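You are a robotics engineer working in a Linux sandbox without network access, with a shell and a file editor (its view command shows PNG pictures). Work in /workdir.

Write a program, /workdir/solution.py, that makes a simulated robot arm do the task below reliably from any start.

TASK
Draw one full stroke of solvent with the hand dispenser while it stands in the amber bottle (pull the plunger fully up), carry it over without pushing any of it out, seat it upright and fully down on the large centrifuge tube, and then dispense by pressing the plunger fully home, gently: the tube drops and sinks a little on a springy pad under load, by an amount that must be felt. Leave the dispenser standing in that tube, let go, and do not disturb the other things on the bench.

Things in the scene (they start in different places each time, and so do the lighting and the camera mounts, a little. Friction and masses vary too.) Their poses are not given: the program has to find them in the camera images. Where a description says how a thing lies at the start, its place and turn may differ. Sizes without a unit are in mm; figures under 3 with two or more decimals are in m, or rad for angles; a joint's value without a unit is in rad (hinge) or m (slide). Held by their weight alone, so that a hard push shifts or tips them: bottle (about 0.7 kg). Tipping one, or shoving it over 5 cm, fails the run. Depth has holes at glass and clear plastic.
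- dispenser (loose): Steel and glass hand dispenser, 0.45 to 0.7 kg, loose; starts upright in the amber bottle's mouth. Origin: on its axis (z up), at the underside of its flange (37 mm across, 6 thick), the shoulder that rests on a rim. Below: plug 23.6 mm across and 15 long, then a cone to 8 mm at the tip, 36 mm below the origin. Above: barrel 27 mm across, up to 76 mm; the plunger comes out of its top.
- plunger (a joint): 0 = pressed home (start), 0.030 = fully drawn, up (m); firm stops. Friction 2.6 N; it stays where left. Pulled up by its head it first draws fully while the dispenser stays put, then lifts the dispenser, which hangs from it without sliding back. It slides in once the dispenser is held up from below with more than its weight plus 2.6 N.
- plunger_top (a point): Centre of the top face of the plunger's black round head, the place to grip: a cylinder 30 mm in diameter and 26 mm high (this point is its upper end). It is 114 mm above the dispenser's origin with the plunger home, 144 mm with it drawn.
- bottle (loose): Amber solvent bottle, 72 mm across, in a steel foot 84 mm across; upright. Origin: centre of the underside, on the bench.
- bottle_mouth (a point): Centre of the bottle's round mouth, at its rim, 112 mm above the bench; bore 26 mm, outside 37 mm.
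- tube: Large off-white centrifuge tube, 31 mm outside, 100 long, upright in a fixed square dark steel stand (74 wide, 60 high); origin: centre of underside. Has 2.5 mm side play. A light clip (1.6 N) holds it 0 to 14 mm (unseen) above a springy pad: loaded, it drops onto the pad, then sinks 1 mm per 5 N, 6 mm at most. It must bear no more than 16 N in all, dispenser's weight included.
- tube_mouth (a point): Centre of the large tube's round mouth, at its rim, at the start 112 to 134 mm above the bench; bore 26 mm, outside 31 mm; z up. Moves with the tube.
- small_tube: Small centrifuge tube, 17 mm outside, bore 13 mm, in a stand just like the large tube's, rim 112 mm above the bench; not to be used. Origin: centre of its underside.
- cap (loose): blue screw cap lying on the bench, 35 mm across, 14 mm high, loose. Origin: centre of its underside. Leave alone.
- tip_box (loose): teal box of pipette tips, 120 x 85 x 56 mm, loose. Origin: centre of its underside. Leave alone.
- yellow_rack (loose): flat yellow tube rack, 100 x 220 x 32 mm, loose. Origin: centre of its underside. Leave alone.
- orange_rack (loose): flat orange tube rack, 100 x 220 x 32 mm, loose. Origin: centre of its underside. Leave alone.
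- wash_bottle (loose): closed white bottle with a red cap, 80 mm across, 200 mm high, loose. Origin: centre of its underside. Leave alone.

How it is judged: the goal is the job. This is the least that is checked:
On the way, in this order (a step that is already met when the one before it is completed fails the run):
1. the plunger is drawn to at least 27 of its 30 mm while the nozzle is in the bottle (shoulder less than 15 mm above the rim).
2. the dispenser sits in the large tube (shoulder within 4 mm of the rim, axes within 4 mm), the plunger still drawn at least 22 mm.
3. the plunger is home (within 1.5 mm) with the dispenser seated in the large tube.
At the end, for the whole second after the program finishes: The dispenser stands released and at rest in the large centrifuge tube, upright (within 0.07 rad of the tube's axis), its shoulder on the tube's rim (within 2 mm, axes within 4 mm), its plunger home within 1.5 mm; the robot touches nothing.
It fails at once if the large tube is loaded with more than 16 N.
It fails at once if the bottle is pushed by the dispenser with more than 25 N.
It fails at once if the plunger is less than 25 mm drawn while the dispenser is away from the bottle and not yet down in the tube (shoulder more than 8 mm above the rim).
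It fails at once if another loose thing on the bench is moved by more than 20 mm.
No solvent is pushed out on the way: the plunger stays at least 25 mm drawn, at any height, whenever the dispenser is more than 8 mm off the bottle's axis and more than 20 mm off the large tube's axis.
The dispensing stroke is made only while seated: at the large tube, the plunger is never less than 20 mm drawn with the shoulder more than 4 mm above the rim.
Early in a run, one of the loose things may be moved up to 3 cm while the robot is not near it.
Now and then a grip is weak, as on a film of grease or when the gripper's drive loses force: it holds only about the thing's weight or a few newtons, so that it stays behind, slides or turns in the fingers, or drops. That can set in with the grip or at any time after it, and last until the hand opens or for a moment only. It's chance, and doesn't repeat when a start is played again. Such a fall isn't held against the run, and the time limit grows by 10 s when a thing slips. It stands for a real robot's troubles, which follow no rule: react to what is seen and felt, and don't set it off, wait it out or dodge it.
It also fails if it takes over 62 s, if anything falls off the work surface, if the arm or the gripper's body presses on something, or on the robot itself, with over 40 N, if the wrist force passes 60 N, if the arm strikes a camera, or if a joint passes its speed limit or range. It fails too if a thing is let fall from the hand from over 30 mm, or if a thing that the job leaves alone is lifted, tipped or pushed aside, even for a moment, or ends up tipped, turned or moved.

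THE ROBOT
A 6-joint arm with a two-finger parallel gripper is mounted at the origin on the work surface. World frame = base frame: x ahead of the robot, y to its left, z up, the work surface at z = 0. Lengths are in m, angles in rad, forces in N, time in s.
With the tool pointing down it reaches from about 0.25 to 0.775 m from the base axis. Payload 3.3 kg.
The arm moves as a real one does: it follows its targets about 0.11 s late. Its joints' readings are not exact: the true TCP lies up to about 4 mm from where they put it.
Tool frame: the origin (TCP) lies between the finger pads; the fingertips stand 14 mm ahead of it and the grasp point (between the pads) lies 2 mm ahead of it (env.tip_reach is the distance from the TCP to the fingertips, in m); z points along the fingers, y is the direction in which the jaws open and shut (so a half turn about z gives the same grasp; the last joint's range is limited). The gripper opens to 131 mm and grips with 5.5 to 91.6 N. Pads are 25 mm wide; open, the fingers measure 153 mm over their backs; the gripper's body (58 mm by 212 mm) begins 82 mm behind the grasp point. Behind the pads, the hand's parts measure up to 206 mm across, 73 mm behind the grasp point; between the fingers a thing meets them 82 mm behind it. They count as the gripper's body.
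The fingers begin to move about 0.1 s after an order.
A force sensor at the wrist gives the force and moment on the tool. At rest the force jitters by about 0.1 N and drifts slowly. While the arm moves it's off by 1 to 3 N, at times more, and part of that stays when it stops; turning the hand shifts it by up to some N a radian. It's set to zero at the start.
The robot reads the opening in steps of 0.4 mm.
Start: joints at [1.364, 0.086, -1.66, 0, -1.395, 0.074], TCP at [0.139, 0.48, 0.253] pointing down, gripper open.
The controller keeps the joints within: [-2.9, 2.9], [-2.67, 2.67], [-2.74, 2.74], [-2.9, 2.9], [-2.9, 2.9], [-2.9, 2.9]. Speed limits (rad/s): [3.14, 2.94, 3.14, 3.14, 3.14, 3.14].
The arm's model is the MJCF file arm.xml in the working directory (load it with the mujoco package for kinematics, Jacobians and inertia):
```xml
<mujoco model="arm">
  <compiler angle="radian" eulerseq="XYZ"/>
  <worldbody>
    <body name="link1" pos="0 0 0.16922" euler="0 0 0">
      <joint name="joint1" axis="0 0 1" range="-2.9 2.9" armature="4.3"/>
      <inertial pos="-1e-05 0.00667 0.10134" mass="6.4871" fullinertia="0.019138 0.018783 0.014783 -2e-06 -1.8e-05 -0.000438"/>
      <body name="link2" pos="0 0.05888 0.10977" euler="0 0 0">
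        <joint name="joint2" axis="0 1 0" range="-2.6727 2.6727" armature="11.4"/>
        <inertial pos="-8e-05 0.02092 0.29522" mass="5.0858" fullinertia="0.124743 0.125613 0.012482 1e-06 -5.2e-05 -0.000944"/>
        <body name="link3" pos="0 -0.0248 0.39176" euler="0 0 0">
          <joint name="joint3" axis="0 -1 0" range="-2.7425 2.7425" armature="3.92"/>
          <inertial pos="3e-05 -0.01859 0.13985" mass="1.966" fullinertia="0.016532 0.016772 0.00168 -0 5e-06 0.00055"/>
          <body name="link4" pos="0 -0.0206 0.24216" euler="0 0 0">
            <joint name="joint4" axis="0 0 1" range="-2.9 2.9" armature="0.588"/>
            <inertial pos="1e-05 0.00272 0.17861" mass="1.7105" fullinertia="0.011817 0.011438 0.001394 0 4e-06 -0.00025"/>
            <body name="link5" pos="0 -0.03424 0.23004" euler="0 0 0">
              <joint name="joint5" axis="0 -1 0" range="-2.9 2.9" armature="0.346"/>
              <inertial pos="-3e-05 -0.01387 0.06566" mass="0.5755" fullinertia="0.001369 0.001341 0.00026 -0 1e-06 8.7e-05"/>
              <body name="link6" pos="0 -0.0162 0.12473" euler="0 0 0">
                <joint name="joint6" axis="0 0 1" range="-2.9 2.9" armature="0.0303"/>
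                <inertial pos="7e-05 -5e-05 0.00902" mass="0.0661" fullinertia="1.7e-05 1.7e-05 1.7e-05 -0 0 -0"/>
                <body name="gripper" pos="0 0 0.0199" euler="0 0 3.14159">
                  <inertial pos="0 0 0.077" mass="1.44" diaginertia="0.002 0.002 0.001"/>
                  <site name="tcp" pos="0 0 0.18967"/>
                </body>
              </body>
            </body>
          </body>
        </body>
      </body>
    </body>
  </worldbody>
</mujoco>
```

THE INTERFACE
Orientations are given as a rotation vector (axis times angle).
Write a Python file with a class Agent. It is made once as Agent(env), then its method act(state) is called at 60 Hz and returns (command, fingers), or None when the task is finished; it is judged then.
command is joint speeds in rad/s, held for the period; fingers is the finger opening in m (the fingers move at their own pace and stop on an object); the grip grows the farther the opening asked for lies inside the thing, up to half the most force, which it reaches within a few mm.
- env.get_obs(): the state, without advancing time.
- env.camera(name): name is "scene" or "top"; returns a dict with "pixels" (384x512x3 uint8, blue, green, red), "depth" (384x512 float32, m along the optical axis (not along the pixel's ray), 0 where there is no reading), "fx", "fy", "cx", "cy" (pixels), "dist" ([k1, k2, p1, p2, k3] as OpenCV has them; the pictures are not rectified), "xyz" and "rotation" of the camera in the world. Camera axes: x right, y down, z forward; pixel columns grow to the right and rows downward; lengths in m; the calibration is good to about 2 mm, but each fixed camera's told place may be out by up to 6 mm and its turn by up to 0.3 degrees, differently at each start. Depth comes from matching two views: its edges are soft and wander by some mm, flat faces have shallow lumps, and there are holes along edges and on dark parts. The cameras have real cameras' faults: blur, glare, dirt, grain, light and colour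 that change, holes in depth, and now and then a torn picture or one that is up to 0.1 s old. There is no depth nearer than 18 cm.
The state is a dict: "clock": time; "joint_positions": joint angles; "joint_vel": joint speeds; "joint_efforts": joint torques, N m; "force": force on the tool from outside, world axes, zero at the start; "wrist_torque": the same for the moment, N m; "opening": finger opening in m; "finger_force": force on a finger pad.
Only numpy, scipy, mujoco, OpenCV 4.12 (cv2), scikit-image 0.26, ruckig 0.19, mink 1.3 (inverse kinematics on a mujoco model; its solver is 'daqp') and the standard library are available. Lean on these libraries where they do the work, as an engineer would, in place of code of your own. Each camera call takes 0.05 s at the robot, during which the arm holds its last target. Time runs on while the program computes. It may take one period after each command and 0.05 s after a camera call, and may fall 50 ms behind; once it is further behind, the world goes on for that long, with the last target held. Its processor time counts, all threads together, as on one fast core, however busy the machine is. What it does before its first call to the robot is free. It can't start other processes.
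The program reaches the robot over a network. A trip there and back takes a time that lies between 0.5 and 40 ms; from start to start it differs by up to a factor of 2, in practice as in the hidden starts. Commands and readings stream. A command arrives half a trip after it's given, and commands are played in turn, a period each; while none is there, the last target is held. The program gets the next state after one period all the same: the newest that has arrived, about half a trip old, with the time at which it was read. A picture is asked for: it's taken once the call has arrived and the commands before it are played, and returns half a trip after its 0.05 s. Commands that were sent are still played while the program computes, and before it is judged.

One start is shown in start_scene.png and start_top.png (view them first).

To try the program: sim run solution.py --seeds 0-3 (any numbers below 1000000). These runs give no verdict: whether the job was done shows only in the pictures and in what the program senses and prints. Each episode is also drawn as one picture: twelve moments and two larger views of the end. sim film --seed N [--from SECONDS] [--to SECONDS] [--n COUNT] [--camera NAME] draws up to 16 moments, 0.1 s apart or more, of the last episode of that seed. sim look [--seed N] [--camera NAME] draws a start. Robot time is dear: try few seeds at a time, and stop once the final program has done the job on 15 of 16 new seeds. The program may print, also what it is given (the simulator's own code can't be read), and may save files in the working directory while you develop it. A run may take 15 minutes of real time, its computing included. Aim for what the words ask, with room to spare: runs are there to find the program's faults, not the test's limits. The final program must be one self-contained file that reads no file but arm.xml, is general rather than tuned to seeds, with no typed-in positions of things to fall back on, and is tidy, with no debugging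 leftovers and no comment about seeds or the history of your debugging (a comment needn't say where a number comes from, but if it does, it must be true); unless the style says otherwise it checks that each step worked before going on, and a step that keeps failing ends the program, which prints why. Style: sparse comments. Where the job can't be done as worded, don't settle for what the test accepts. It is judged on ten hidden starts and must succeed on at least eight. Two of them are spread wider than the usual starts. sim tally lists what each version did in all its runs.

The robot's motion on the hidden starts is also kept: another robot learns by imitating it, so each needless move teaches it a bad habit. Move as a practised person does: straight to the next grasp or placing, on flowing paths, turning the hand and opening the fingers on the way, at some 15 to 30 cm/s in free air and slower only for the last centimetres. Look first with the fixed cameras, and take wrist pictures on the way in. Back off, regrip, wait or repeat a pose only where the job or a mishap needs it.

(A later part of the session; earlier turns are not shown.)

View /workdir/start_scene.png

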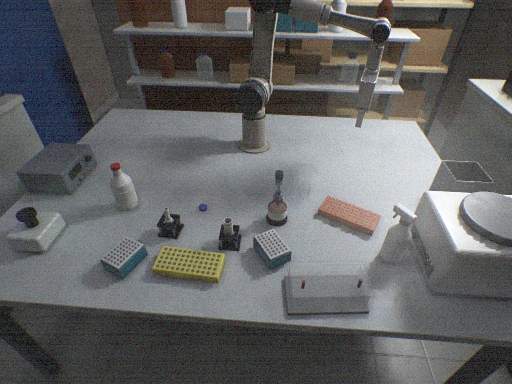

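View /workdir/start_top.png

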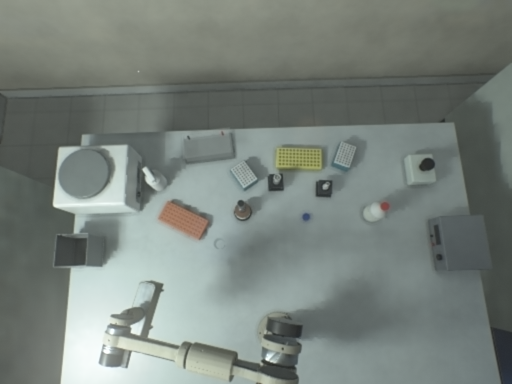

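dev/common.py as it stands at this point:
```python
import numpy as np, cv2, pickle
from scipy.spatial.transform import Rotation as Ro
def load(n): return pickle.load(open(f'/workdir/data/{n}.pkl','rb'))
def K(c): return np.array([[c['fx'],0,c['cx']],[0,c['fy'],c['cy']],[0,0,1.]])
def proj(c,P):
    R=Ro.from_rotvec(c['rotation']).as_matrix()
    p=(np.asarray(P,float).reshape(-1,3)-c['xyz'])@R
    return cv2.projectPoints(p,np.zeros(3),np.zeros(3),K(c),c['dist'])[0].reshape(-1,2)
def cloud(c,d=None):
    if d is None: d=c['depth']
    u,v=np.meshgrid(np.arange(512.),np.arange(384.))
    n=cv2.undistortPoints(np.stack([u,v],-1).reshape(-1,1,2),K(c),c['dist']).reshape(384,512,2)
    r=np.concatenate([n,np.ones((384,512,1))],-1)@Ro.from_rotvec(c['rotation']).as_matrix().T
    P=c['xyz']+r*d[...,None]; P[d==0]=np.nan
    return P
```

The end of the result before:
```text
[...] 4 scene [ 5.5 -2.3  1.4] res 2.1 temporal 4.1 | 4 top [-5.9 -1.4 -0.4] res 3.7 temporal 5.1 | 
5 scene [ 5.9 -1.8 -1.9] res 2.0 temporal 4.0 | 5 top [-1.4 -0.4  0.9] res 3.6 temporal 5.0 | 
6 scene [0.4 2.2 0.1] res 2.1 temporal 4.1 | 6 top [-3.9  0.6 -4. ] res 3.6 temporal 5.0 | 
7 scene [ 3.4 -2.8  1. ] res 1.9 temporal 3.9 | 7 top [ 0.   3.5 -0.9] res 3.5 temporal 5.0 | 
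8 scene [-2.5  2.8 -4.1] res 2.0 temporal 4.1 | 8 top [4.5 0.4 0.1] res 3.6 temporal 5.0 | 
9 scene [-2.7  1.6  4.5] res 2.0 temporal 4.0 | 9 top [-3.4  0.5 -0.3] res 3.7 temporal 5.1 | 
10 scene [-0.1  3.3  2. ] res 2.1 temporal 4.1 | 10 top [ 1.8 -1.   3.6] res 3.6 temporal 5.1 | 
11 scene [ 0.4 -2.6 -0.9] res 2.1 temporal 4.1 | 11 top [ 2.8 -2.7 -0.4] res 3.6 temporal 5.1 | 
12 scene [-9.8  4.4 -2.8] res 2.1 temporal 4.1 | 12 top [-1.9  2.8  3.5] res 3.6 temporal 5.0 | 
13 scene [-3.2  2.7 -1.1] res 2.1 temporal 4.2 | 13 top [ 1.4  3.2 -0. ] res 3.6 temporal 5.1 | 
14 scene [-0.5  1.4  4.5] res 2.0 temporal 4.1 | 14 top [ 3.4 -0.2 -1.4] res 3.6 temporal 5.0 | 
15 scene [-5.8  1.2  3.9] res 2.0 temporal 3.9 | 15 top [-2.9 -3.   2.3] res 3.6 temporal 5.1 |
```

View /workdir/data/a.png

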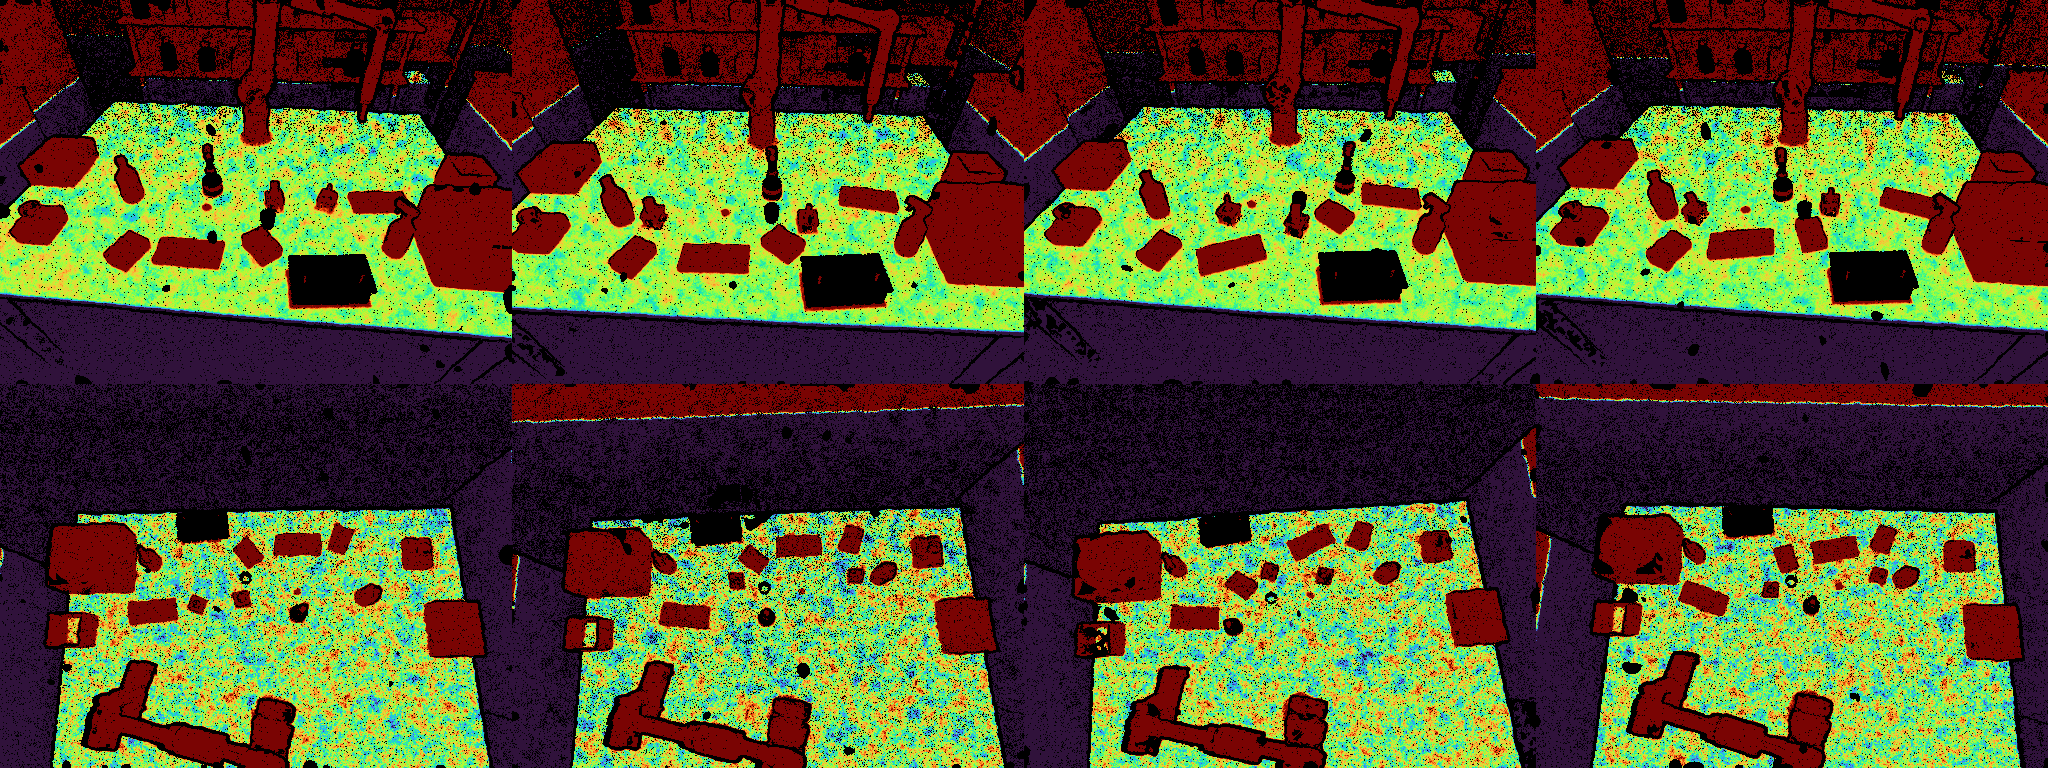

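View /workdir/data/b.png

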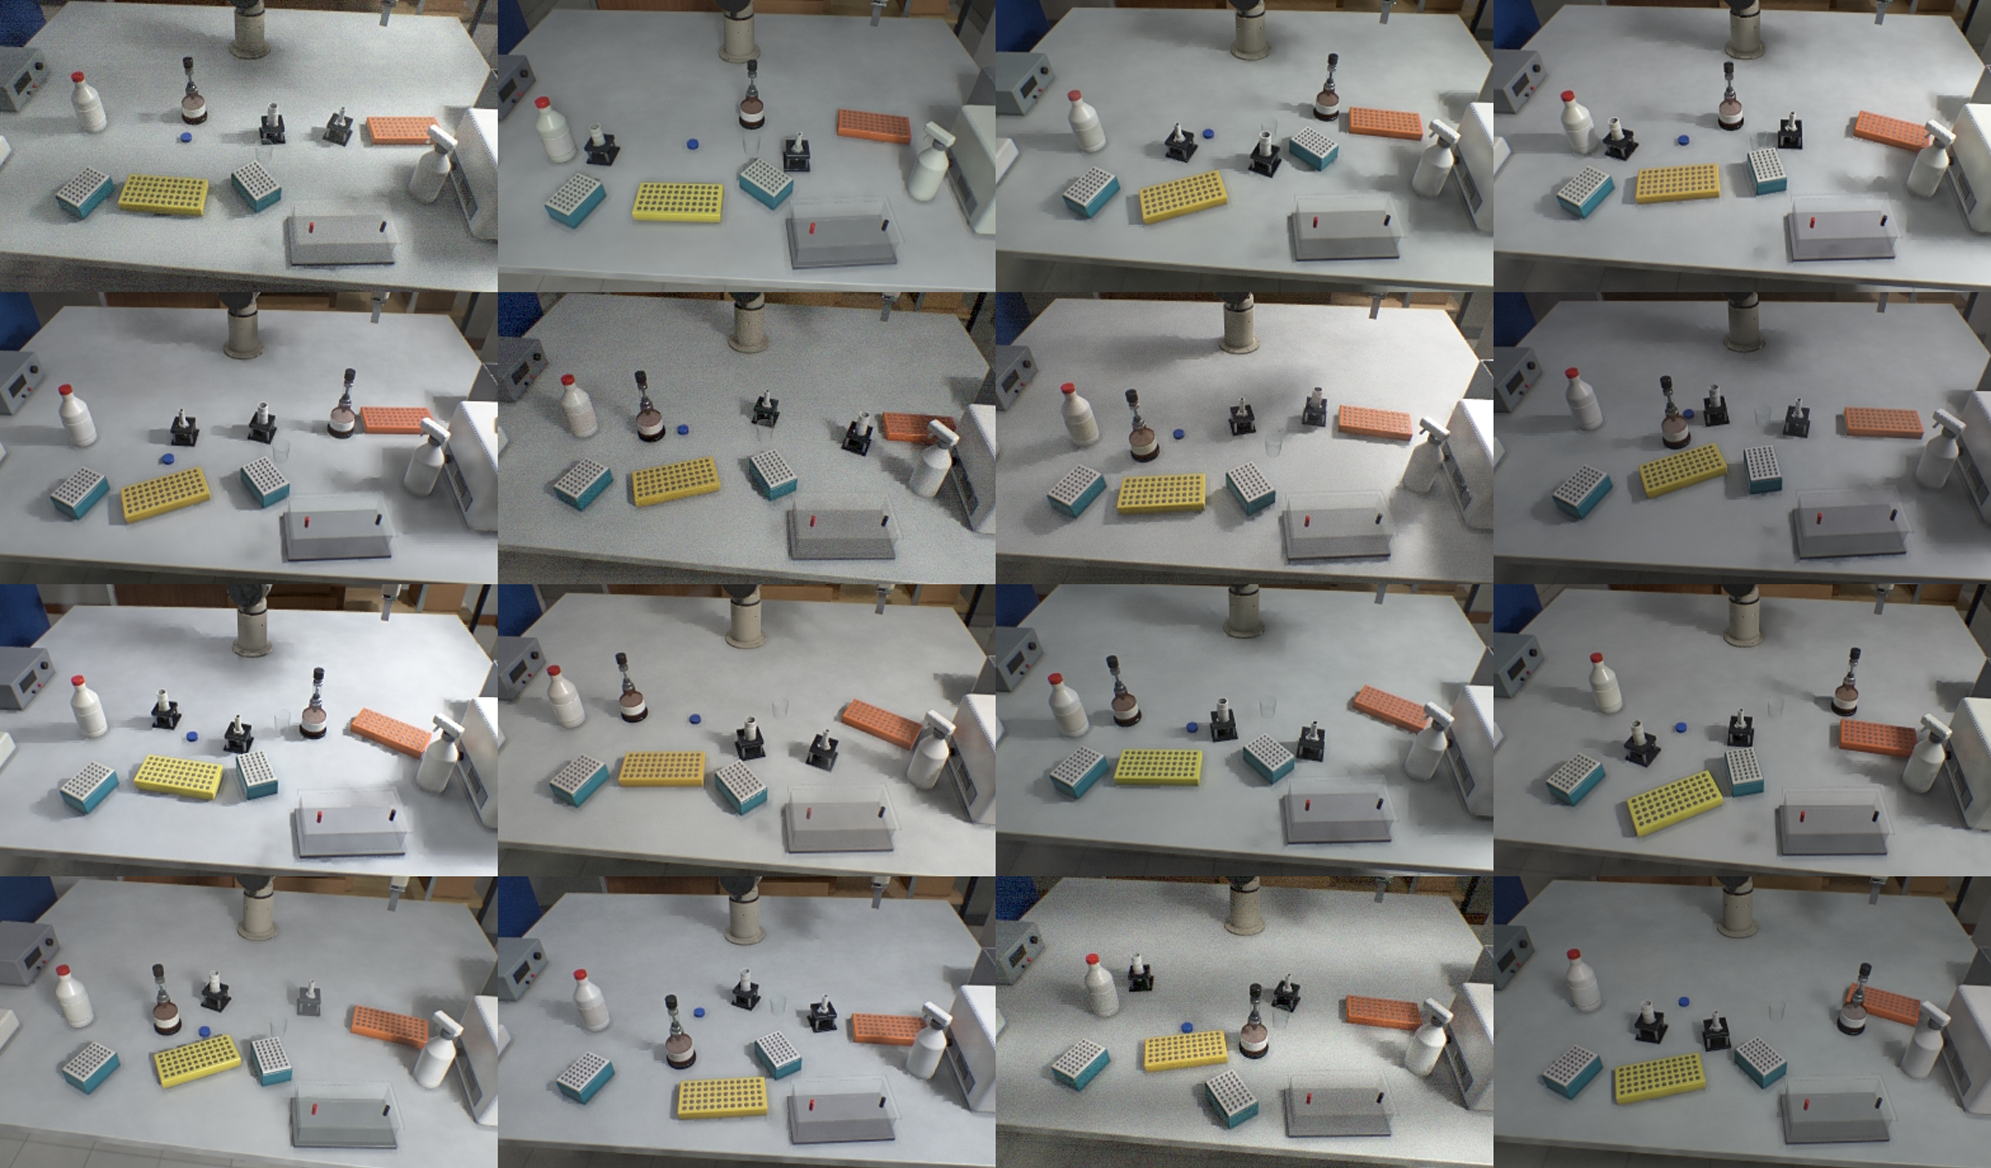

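```bash
cd /workdir/dev; cat > v3.py <<'E'
from common import *
from scipy import ndimage as ni
def level(c,d):
    D=np.stack([x['depth'] for x in d]); n=(D>0).sum(0); dm=D.sum(0)/np.maximum(n,1)
    P=cloud(c,dm); m=(abs(P[...,2])<.03)&(P[...,0]>-.2)&(P[...,0]<.85)&(abs(P[...,1])<.7)
    Q=P[m]; A=np.c_[np.ones(len(Q)),Q[:,0]-.5,Q[:,1]]; w=np.ones(len(Q),bool)
    for k in range(5):
        co=np.linalg.lstsq(A[w],Q[w,2],rcond=None)[0]; r=Q[:,2]-A@co; w=abs(r)<2.5*r[w].std()
    P[...,2]-=co[0]+co[1]*(P[...,0]-.5)+co[2]*P[...,1]
    return P
ims=[]
for i in range(16):
    d=load(f's{i}'); row=[]
    for cam in ('scene','top'):
        P=level(d[cam][0],d[cam][:3]).reshape(-1,3); P=P[np.isfinite(P[:,0])]
        P=P[(P[:,0]>.3)&(P[:,0]<.8)&(abs(P[:,1])<.5)&(P[:,2]>.02)&(P[:,2]<.3)]
        P=P[np.argsort(P[:,2])]
        H=np.zeros((125,250)); H[((P[:,0]-.3)/.004).astype(int),((P[:,1]+.5)/.004).astype(int)]=P[:,2]
        zi=cv2.applyColorMap(np.clip(H/.25*255,0,255).astype(np.uint8),cv2.COLORMAP_TURBO); zi[H==0]=0
        row.append(cv2.resize(zi,None,fx=2,fy=2,interpolation=0))
    ims.append(np.hstack(row))
cv2.imwrite('/workdir/data/a.png',np.vstack([np.hstack(ims[i:i+2]) for i in range(0,12,2)]))
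def crop(n,cam,u,v,w,h,f=12):
    d=load(n); im=np.mean([x['pixels'] for x in d[cam]],0)
    im=im[v-h//2:v+h//2,u-w//2:u+w//2]; im=np.clip(im/np.percentile(im,98),0,1)**.7*255
    return cv2.resize(im.astype(np.uint8),None,fx=f,fy=f,interpolation=cv2.INTER_CUBIC)
cv2.imwrite('/workdir/data/b.png',np.vstack([np.hstack([crop('s1','scene',260,174,32,64),crop('s1','scene',141,212,32,64),crop('s1','scene',296,212,32,64),crop('s1','scene',260,120,48,64)]),np.hstack([crop('s1','top',254,234,32,32),crop('s1','top',342,192,32,32),crop('s1','top',225,198,32,32),crop('s1','top',275,335,48,32)])]))
E
python v3.py
```

View /workdir/data/a.png

View /workdir/data/b.png

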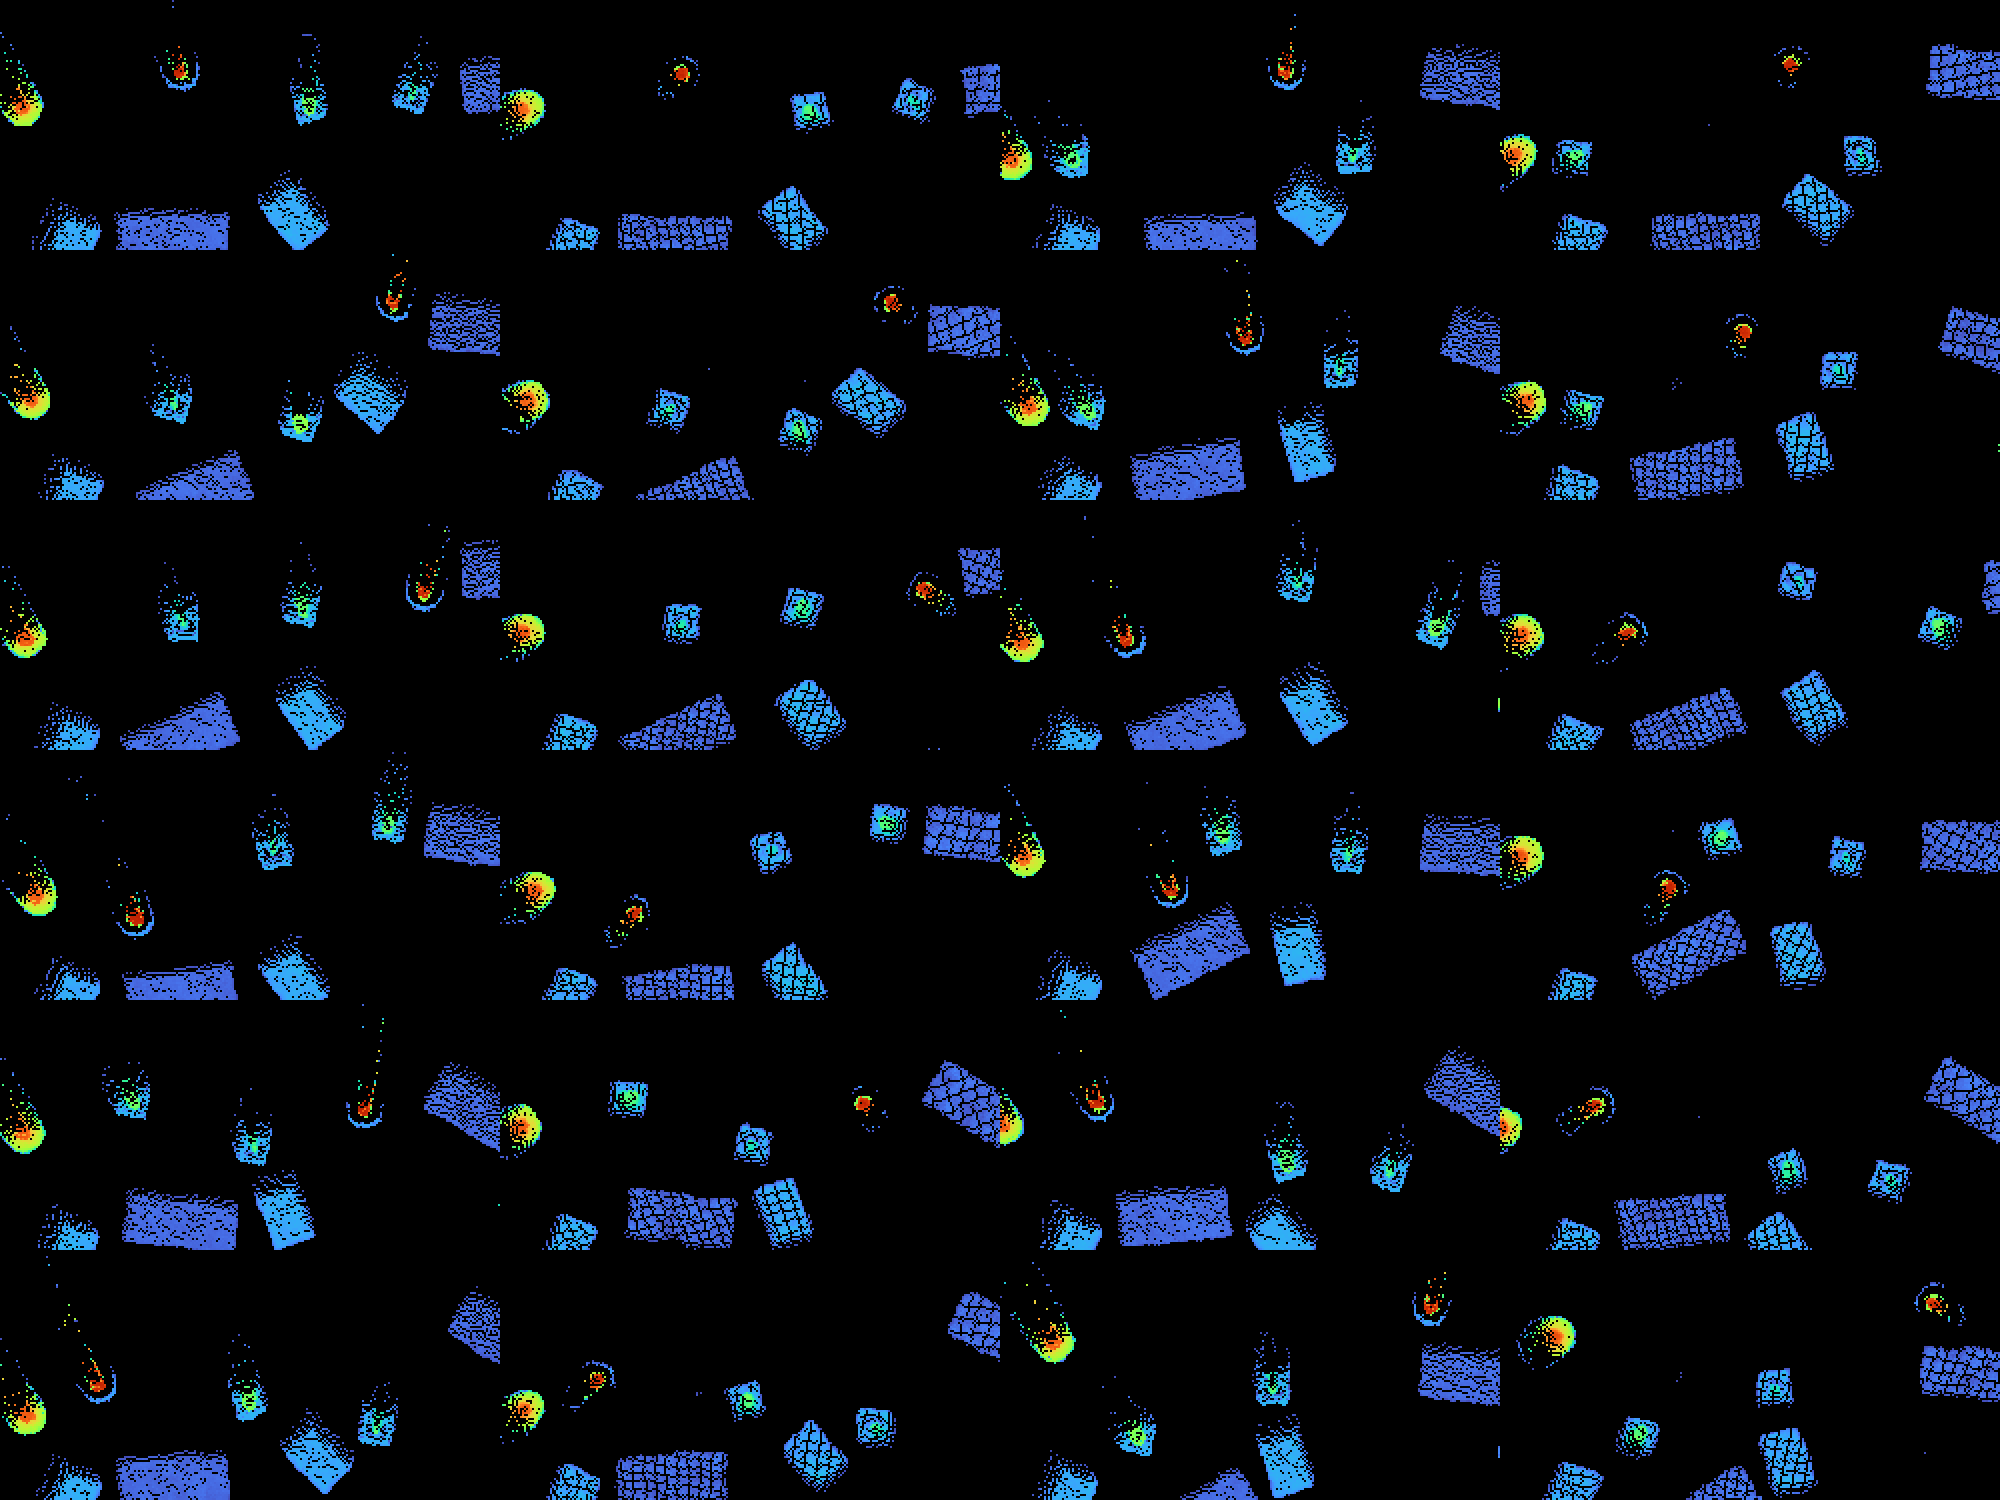

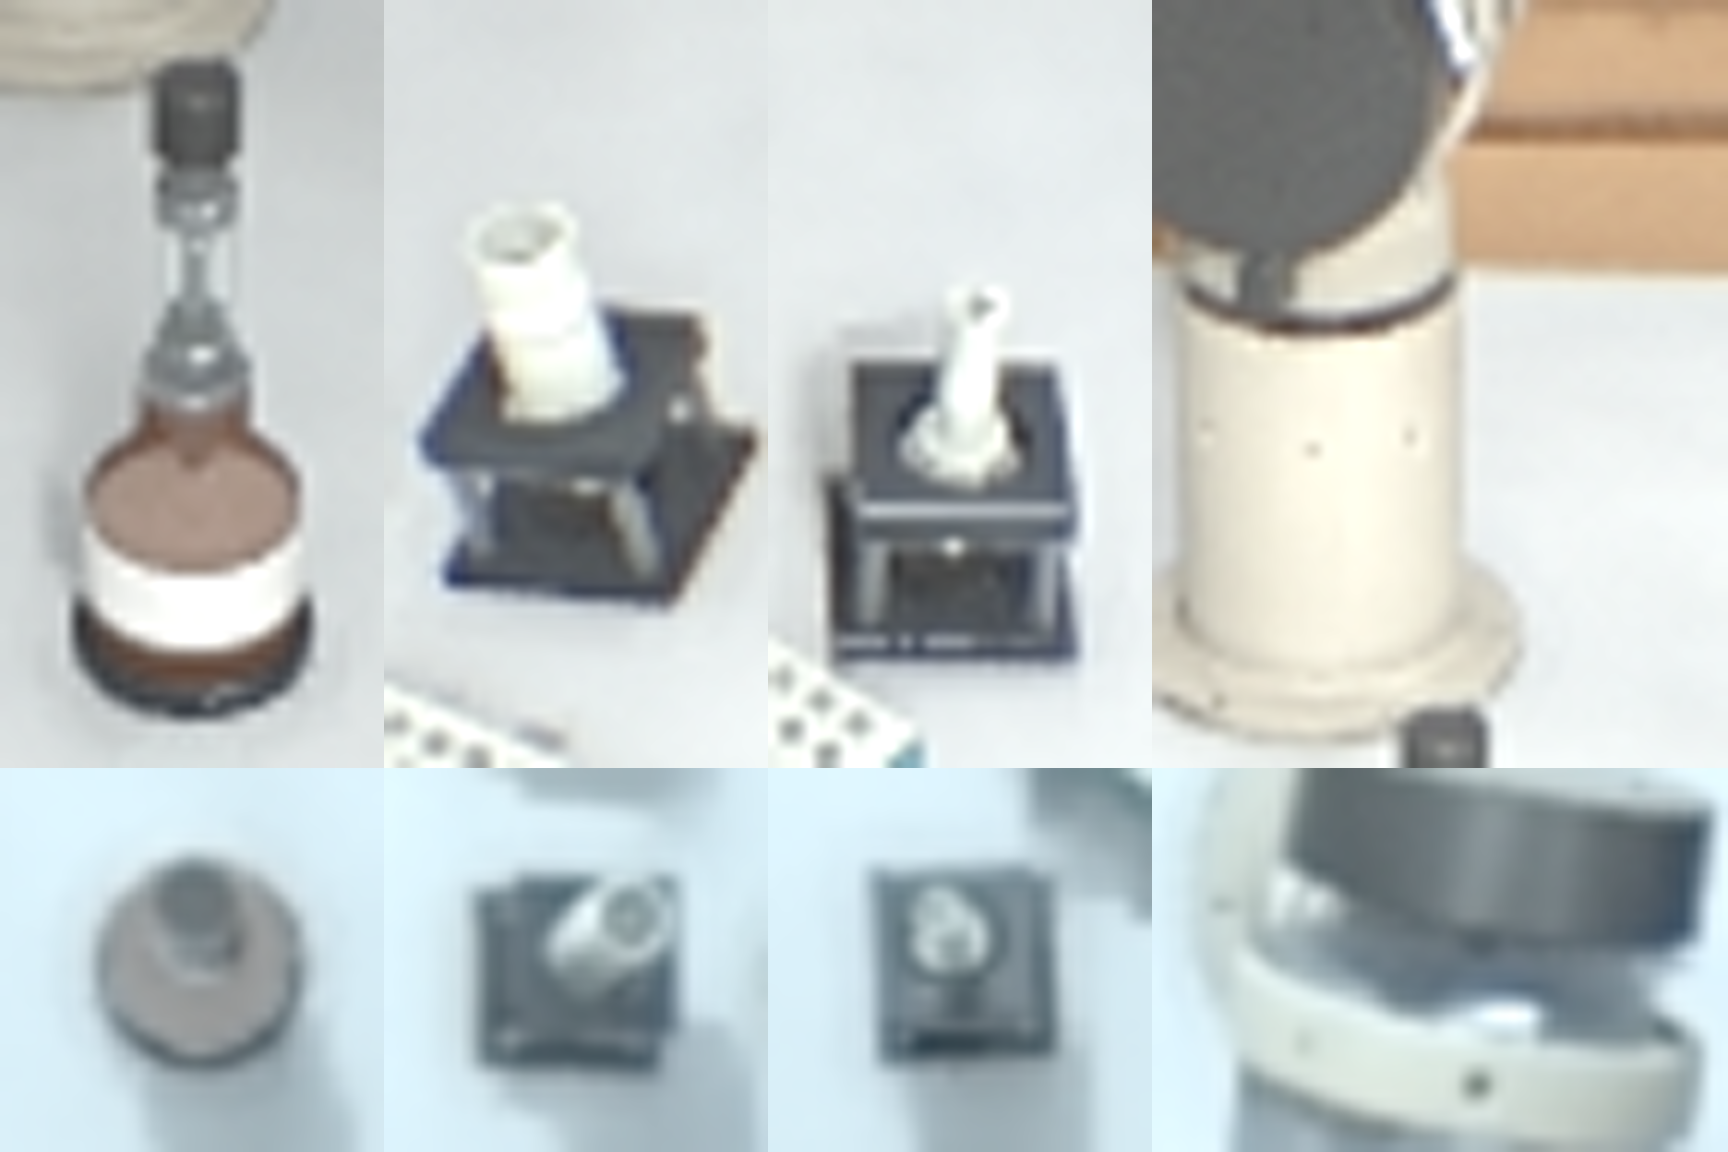

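```bash
cd /workdir/dev; cat > per.py <<'E'
import cv2
import numpy as np
from scipy import ndimage
from scipy.optimize import least_squares
from scipy.spatial.transform import Rotation

cv2.setNumThreads(1)
RING = np.exp(2j * np.pi * np.arange(16) / 16)
SQUARE = np.array([1 + 1j, -1 + 1j, -1 - 1j, 1 - 1j])


class Camera:
    """A fixed camera whose told pose is levelled against the bench."""

    def __init__(self, shots):
        s = shots[0]
        self.K = np.array([[s["fx"], 0, s["cx"]], [0, s["fy"], s["cy"]], [0, 0, 1.0]])
        self.dist = np.asarray(s["dist"], float)
        self.R = Rotation.from_rotvec(s["rotation"]).as_matrix()
        self.xyz = np.array(s["xyz"], float)
        h, w = s["depth"].shape
        u, v = np.meshgrid(np.arange(0, w + 1, 8.0), np.arange(0, h + 1, 8.0))
        rays = cv2.undistortPoints(np.stack([u, v], -1).reshape(-1, 1, 2), self.K, self.dist)
        u, v = np.meshgrid(np.arange(w, dtype=np.float32) / 8, np.arange(h, dtype=np.float32) / 8)
        rays = cv2.remap(rays.reshape(h // 8 + 1, -1, 2).astype(np.float32), u, v, cv2.INTER_LINEAR)
        self.rays = np.dstack([rays, np.ones((h, w), np.float32)])
        self.scale = 1.0
        self.update(shots)
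        self.level()

    def update(self, shots):
        depths = np.stack([s["depth"] for s in shots])
        self.depth = depths.sum(0) / np.maximum((depths > 0).sum(0), 1).astype(np.float32)
        self.image = np.mean([s["pixels"] for s in shots], 0, dtype=np.float32)

    def cloud(self, step=1):
        depth = self.depth[::step, ::step]
        ok = depth > 0
        return (self.rays[::step, ::step][ok] * (self.scale * depth[ok, None])) @ self.R.T + self.xyz

    def level(self):
        p = self.cloud(3)
        p = p[(abs(p[:, 2]) < 0.03) & (abs(p[:, 0] - 0.35) < 0.5) & (abs(p[:, 1]) < 0.7)]
        a = np.c_[p[:, :2] - self.xyz[:2], np.ones(len(p))]
        keep = np.ones(len(p), bool)
        for _ in range(5):
            plane = np.linalg.lstsq(a[keep], p[keep, 2], rcond=None)[0]
            error = p[:, 2] - a @ plane
            keep = abs(error) < 2.5 * error[keep].std()
        self.plane = plane
        self.R = Rotation.from_rotvec([-plane[1], plane[0], 0]).as_matrix() @ self.R
        self.xyz[2] -= SHARE * plane[2]
        self.scale = 1 + (1 - SHARE) * plane[2] / self.xyz[2]

    def project(self, points):
        p = (points - self.xyz) @ self.R
        x, y = p[:, 0] / p[:, 2], p[:, 1] / p[:, 2]
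        k1, k2, p1, p2, k3 = self.dist
        r = x * x + y * y
        gain = 1 + r * (k1 + r * (k2 + r * k3))
        u = x * gain + 2 * p1 * x * y + p2 * (r + 2 * x * x)
        v = y * gain + 2 * p2 * x * y + p1 * (r + 2 * y * y)
        return (np.c_[u, v] @ self.K[:2, :2] + self.K[:2, 2]).astype(np.float32)
SHARE=1.0

def prism(outline, z0, z1):
    return np.array([np.tile(outline.real, 2), np.tile(outline.imag, 2), np.repeat([z0, z1], len(outline))]).T


def match(cam, model, guess, margin=3, steps=8, blur=0.45):
    """Fit model(params) -> convex parts, far ones first, to the picture; each part's colour is free."""
    height, width = cam.depth.shape
    corners = [cam.project(part) for part in model(guess)]
    mask = np.zeros((height, width), np.uint8)
    for c in corners:
        cv2.fillConvexPoly(mask, cv2.convexHull(np.rint(c).astype(np.int32)), 1)
    mask = cv2.dilate(mask, cv2.getStructuringElement(cv2.MORPH_ELLIPSE, (2 * margin + 1,) * 2))
    pixels = cv2.findNonZero(mask)[:, 0]
    seen = cam.image[pixels[:, 1], pixels[:, 0]]
    grid = pixels.T.astype(np.float32)
    slope = (grid - grid.mean(1, keepdims=True)) / 30
    def residual(params, show=False):
        free = np.ones(len(pixels), np.float32)
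        layers = []
        for part in model(params)[::-1]:
            hull = cv2.convexHull(cam.project(part))[:, 0]
            edge = np.concatenate([hull[1:], hull[:1]]) - hull
            normal = edge[:, ::-1] * np.float32([1, -1]) / np.hypot(*edge.T)[:, None]
            outside = (normal @ grid - (normal * hull).sum(1)[:, None]).max(0)
            layers.append(free * (0.5 - 0.5 * np.tanh(outside / (2 * blur))))
            free = free - layers[-1]
        a = np.array(layers + [free, free * slope[0], free * slope[1]], float)
        colours = np.linalg.solve(a @ a.T + 1e-2 * np.eye(len(a)), a @ seen)
        if show: return pixels, seen, a.T @ colours, colours
        return (a.T @ colours - seen).ravel()
    if steps == 0: return residual
    spread = seen.std(0).mean()
    fit = least_squares(lambda d: residual(guess + (d - 1) * 0.01), np.ones(len(guess)), diff_step=0.02, loss="soft_l1",
                        f_scale=0.25 * spread, max_nfev=steps, xtol=5e-3, ftol=1e-3)
    return guess + (fit.x - 1) * 0.01, 1 - np.mean(fit.fun ** 2) / seen.var(0).mean()


def candidates(cloud):
    cell, origin, shape = 0.004, np.array([0.1, -0.65]), (190, 325)
    cloud = cloud[(cloud[:, 2] > 0.04) & (cloud[:, 2] < 0.3)]
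    index = np.rint((cloud[:, :2] - origin) / cell).astype(int)
    ok = ((index >= 0) & (index < shape)).all(1)
    flat, z = np.ravel_multi_index(index[ok].T, shape), cloud[ok, 2]
    radius = np.hypot(*np.mgrid[-15:16, -15:16]) * cell

    def count(z0, z1, r0, r1):
        hits = np.bincount(flat[(z > z0) & (z < z1)], minlength=shape[0] * shape[1])
        ring = ndimage.gaussian_filter(((radius >= r0) & (radius < r1)).astype(np.float32), 1)
        return cv2.filter2D(hits.reshape(shape).astype(np.float32), -1, ring)

    def peaks(score):
        i = np.argwhere((score == ndimage.maximum_filter(score, 15)) & (score > 4))
        i = i[np.argsort(-score[tuple(i.T)])]
        return [(origin + cell * k, score[tuple(k)]) for k in i[:4]]

    heads = count(0.19, 0.24, 0, 0.018) - 0.5 * count(0.09, 0.3, 0.03, 0.055)
    tubes = np.minimum(count(0.08, 0.14, 0, 0.018), count(0.045, 0.07, 0.018, 0.04)) \
        - 0.5 * count(0.09, 0.3, 0.03, 0.048) - count(0.15, 0.3, 0, 0.03)
    return peaks(heads), peaks(tubes)
E
cat > t1.py <<'E'
from common import *
from per import *
import time
for i in range(16):
    d=load(f's{i}'); t=time.time()
    cams=[Camera(d[c][:3]) for c in('scene','top')]; t1=time.time()
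    h,tb=candidates(np.vstack([c.cloud() for c in cams]))
    f=lambda L:' '.join('(%.3f %.3f|%d)'%(*p,s) for p,s in L)
    print(i,'H',f(h),'T',f(tb),'%.3f %.3f'%(t1-t,time.time()-t1))
ims=[]
for i in (0,3,5):
    d=load(f's{i}'); ims.append(np.hstack([((x['depth']>0)*255).astype(np.uint8) for x in d['scene'][:3]]))
cv2.imwrite('../data/a.png',np.vstack(ims))
E
export OMP_NUM_THREADS=1; python t1.py
```

View /workdir/data/a.png

```text
0 H (0.448 -0.142|82) T (0.520 0.114|94) (0.496 0.326|27) 0.034 0.075
1 H (0.436 0.070|84) T (0.620 -0.354|109) (0.612 0.206|39) 0.020 0.050
2 H (0.404 0.282|77) T (0.652 0.098|136) (0.608 -0.158|39) 0.017 0.053
3 H (0.472 -0.010|87) T (0.620 -0.322|102) (0.536 0.182|26) 0.016 0.053
4 H (0.484 0.346|87) (0.196 0.462|6) T (0.520 0.106|85) (0.544 -0.138|32) 0.016 0.044
5 H (0.576 -0.246|87) T (0.560 0.374|113) (0.464 0.098|23) 0.015 0.043
6 H (0.632 -0.226|108) T (0.448 0.278|94) (0.492 0.046|19) 0.016 0.046
7 H (0.580 -0.158|93) T (0.472 -0.054|95) (0.508 0.198|32) 0.014 0.042
8 H (0.512 0.230|92) T (0.500 -0.234|92) (0.588 0.010|38) 0.016 0.047
9 H (0.508 -0.310|92) T (0.628 0.074|94) (0.648 0.278|31) 0.016 0.043
10 H (0.568 -0.306|87) T (0.604 -0.006|109) (0.652 0.250|45) 0.014 0.042
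11 H (0.416 0.366|82) T (0.676 -0.222|126) (0.576 0.046|32) 0.015 0.045
12 H (0.592 -0.210|96) T (0.468 -0.086|94) (0.448 0.222|22) 0.018 0.044
13 H (0.696 -0.122|110) T (0.432 0.038|103) (0.520 0.286|31) 0.015 0.044
14 H (0.676 0.086|104) T (0.428 -0.306|89) (0.464 0.178|24) 0.015 0.047
15 H (0.544 0.386|103) T (0.620 -0.202|113) (0.632 -0.010|37) 0.016 0.044
```

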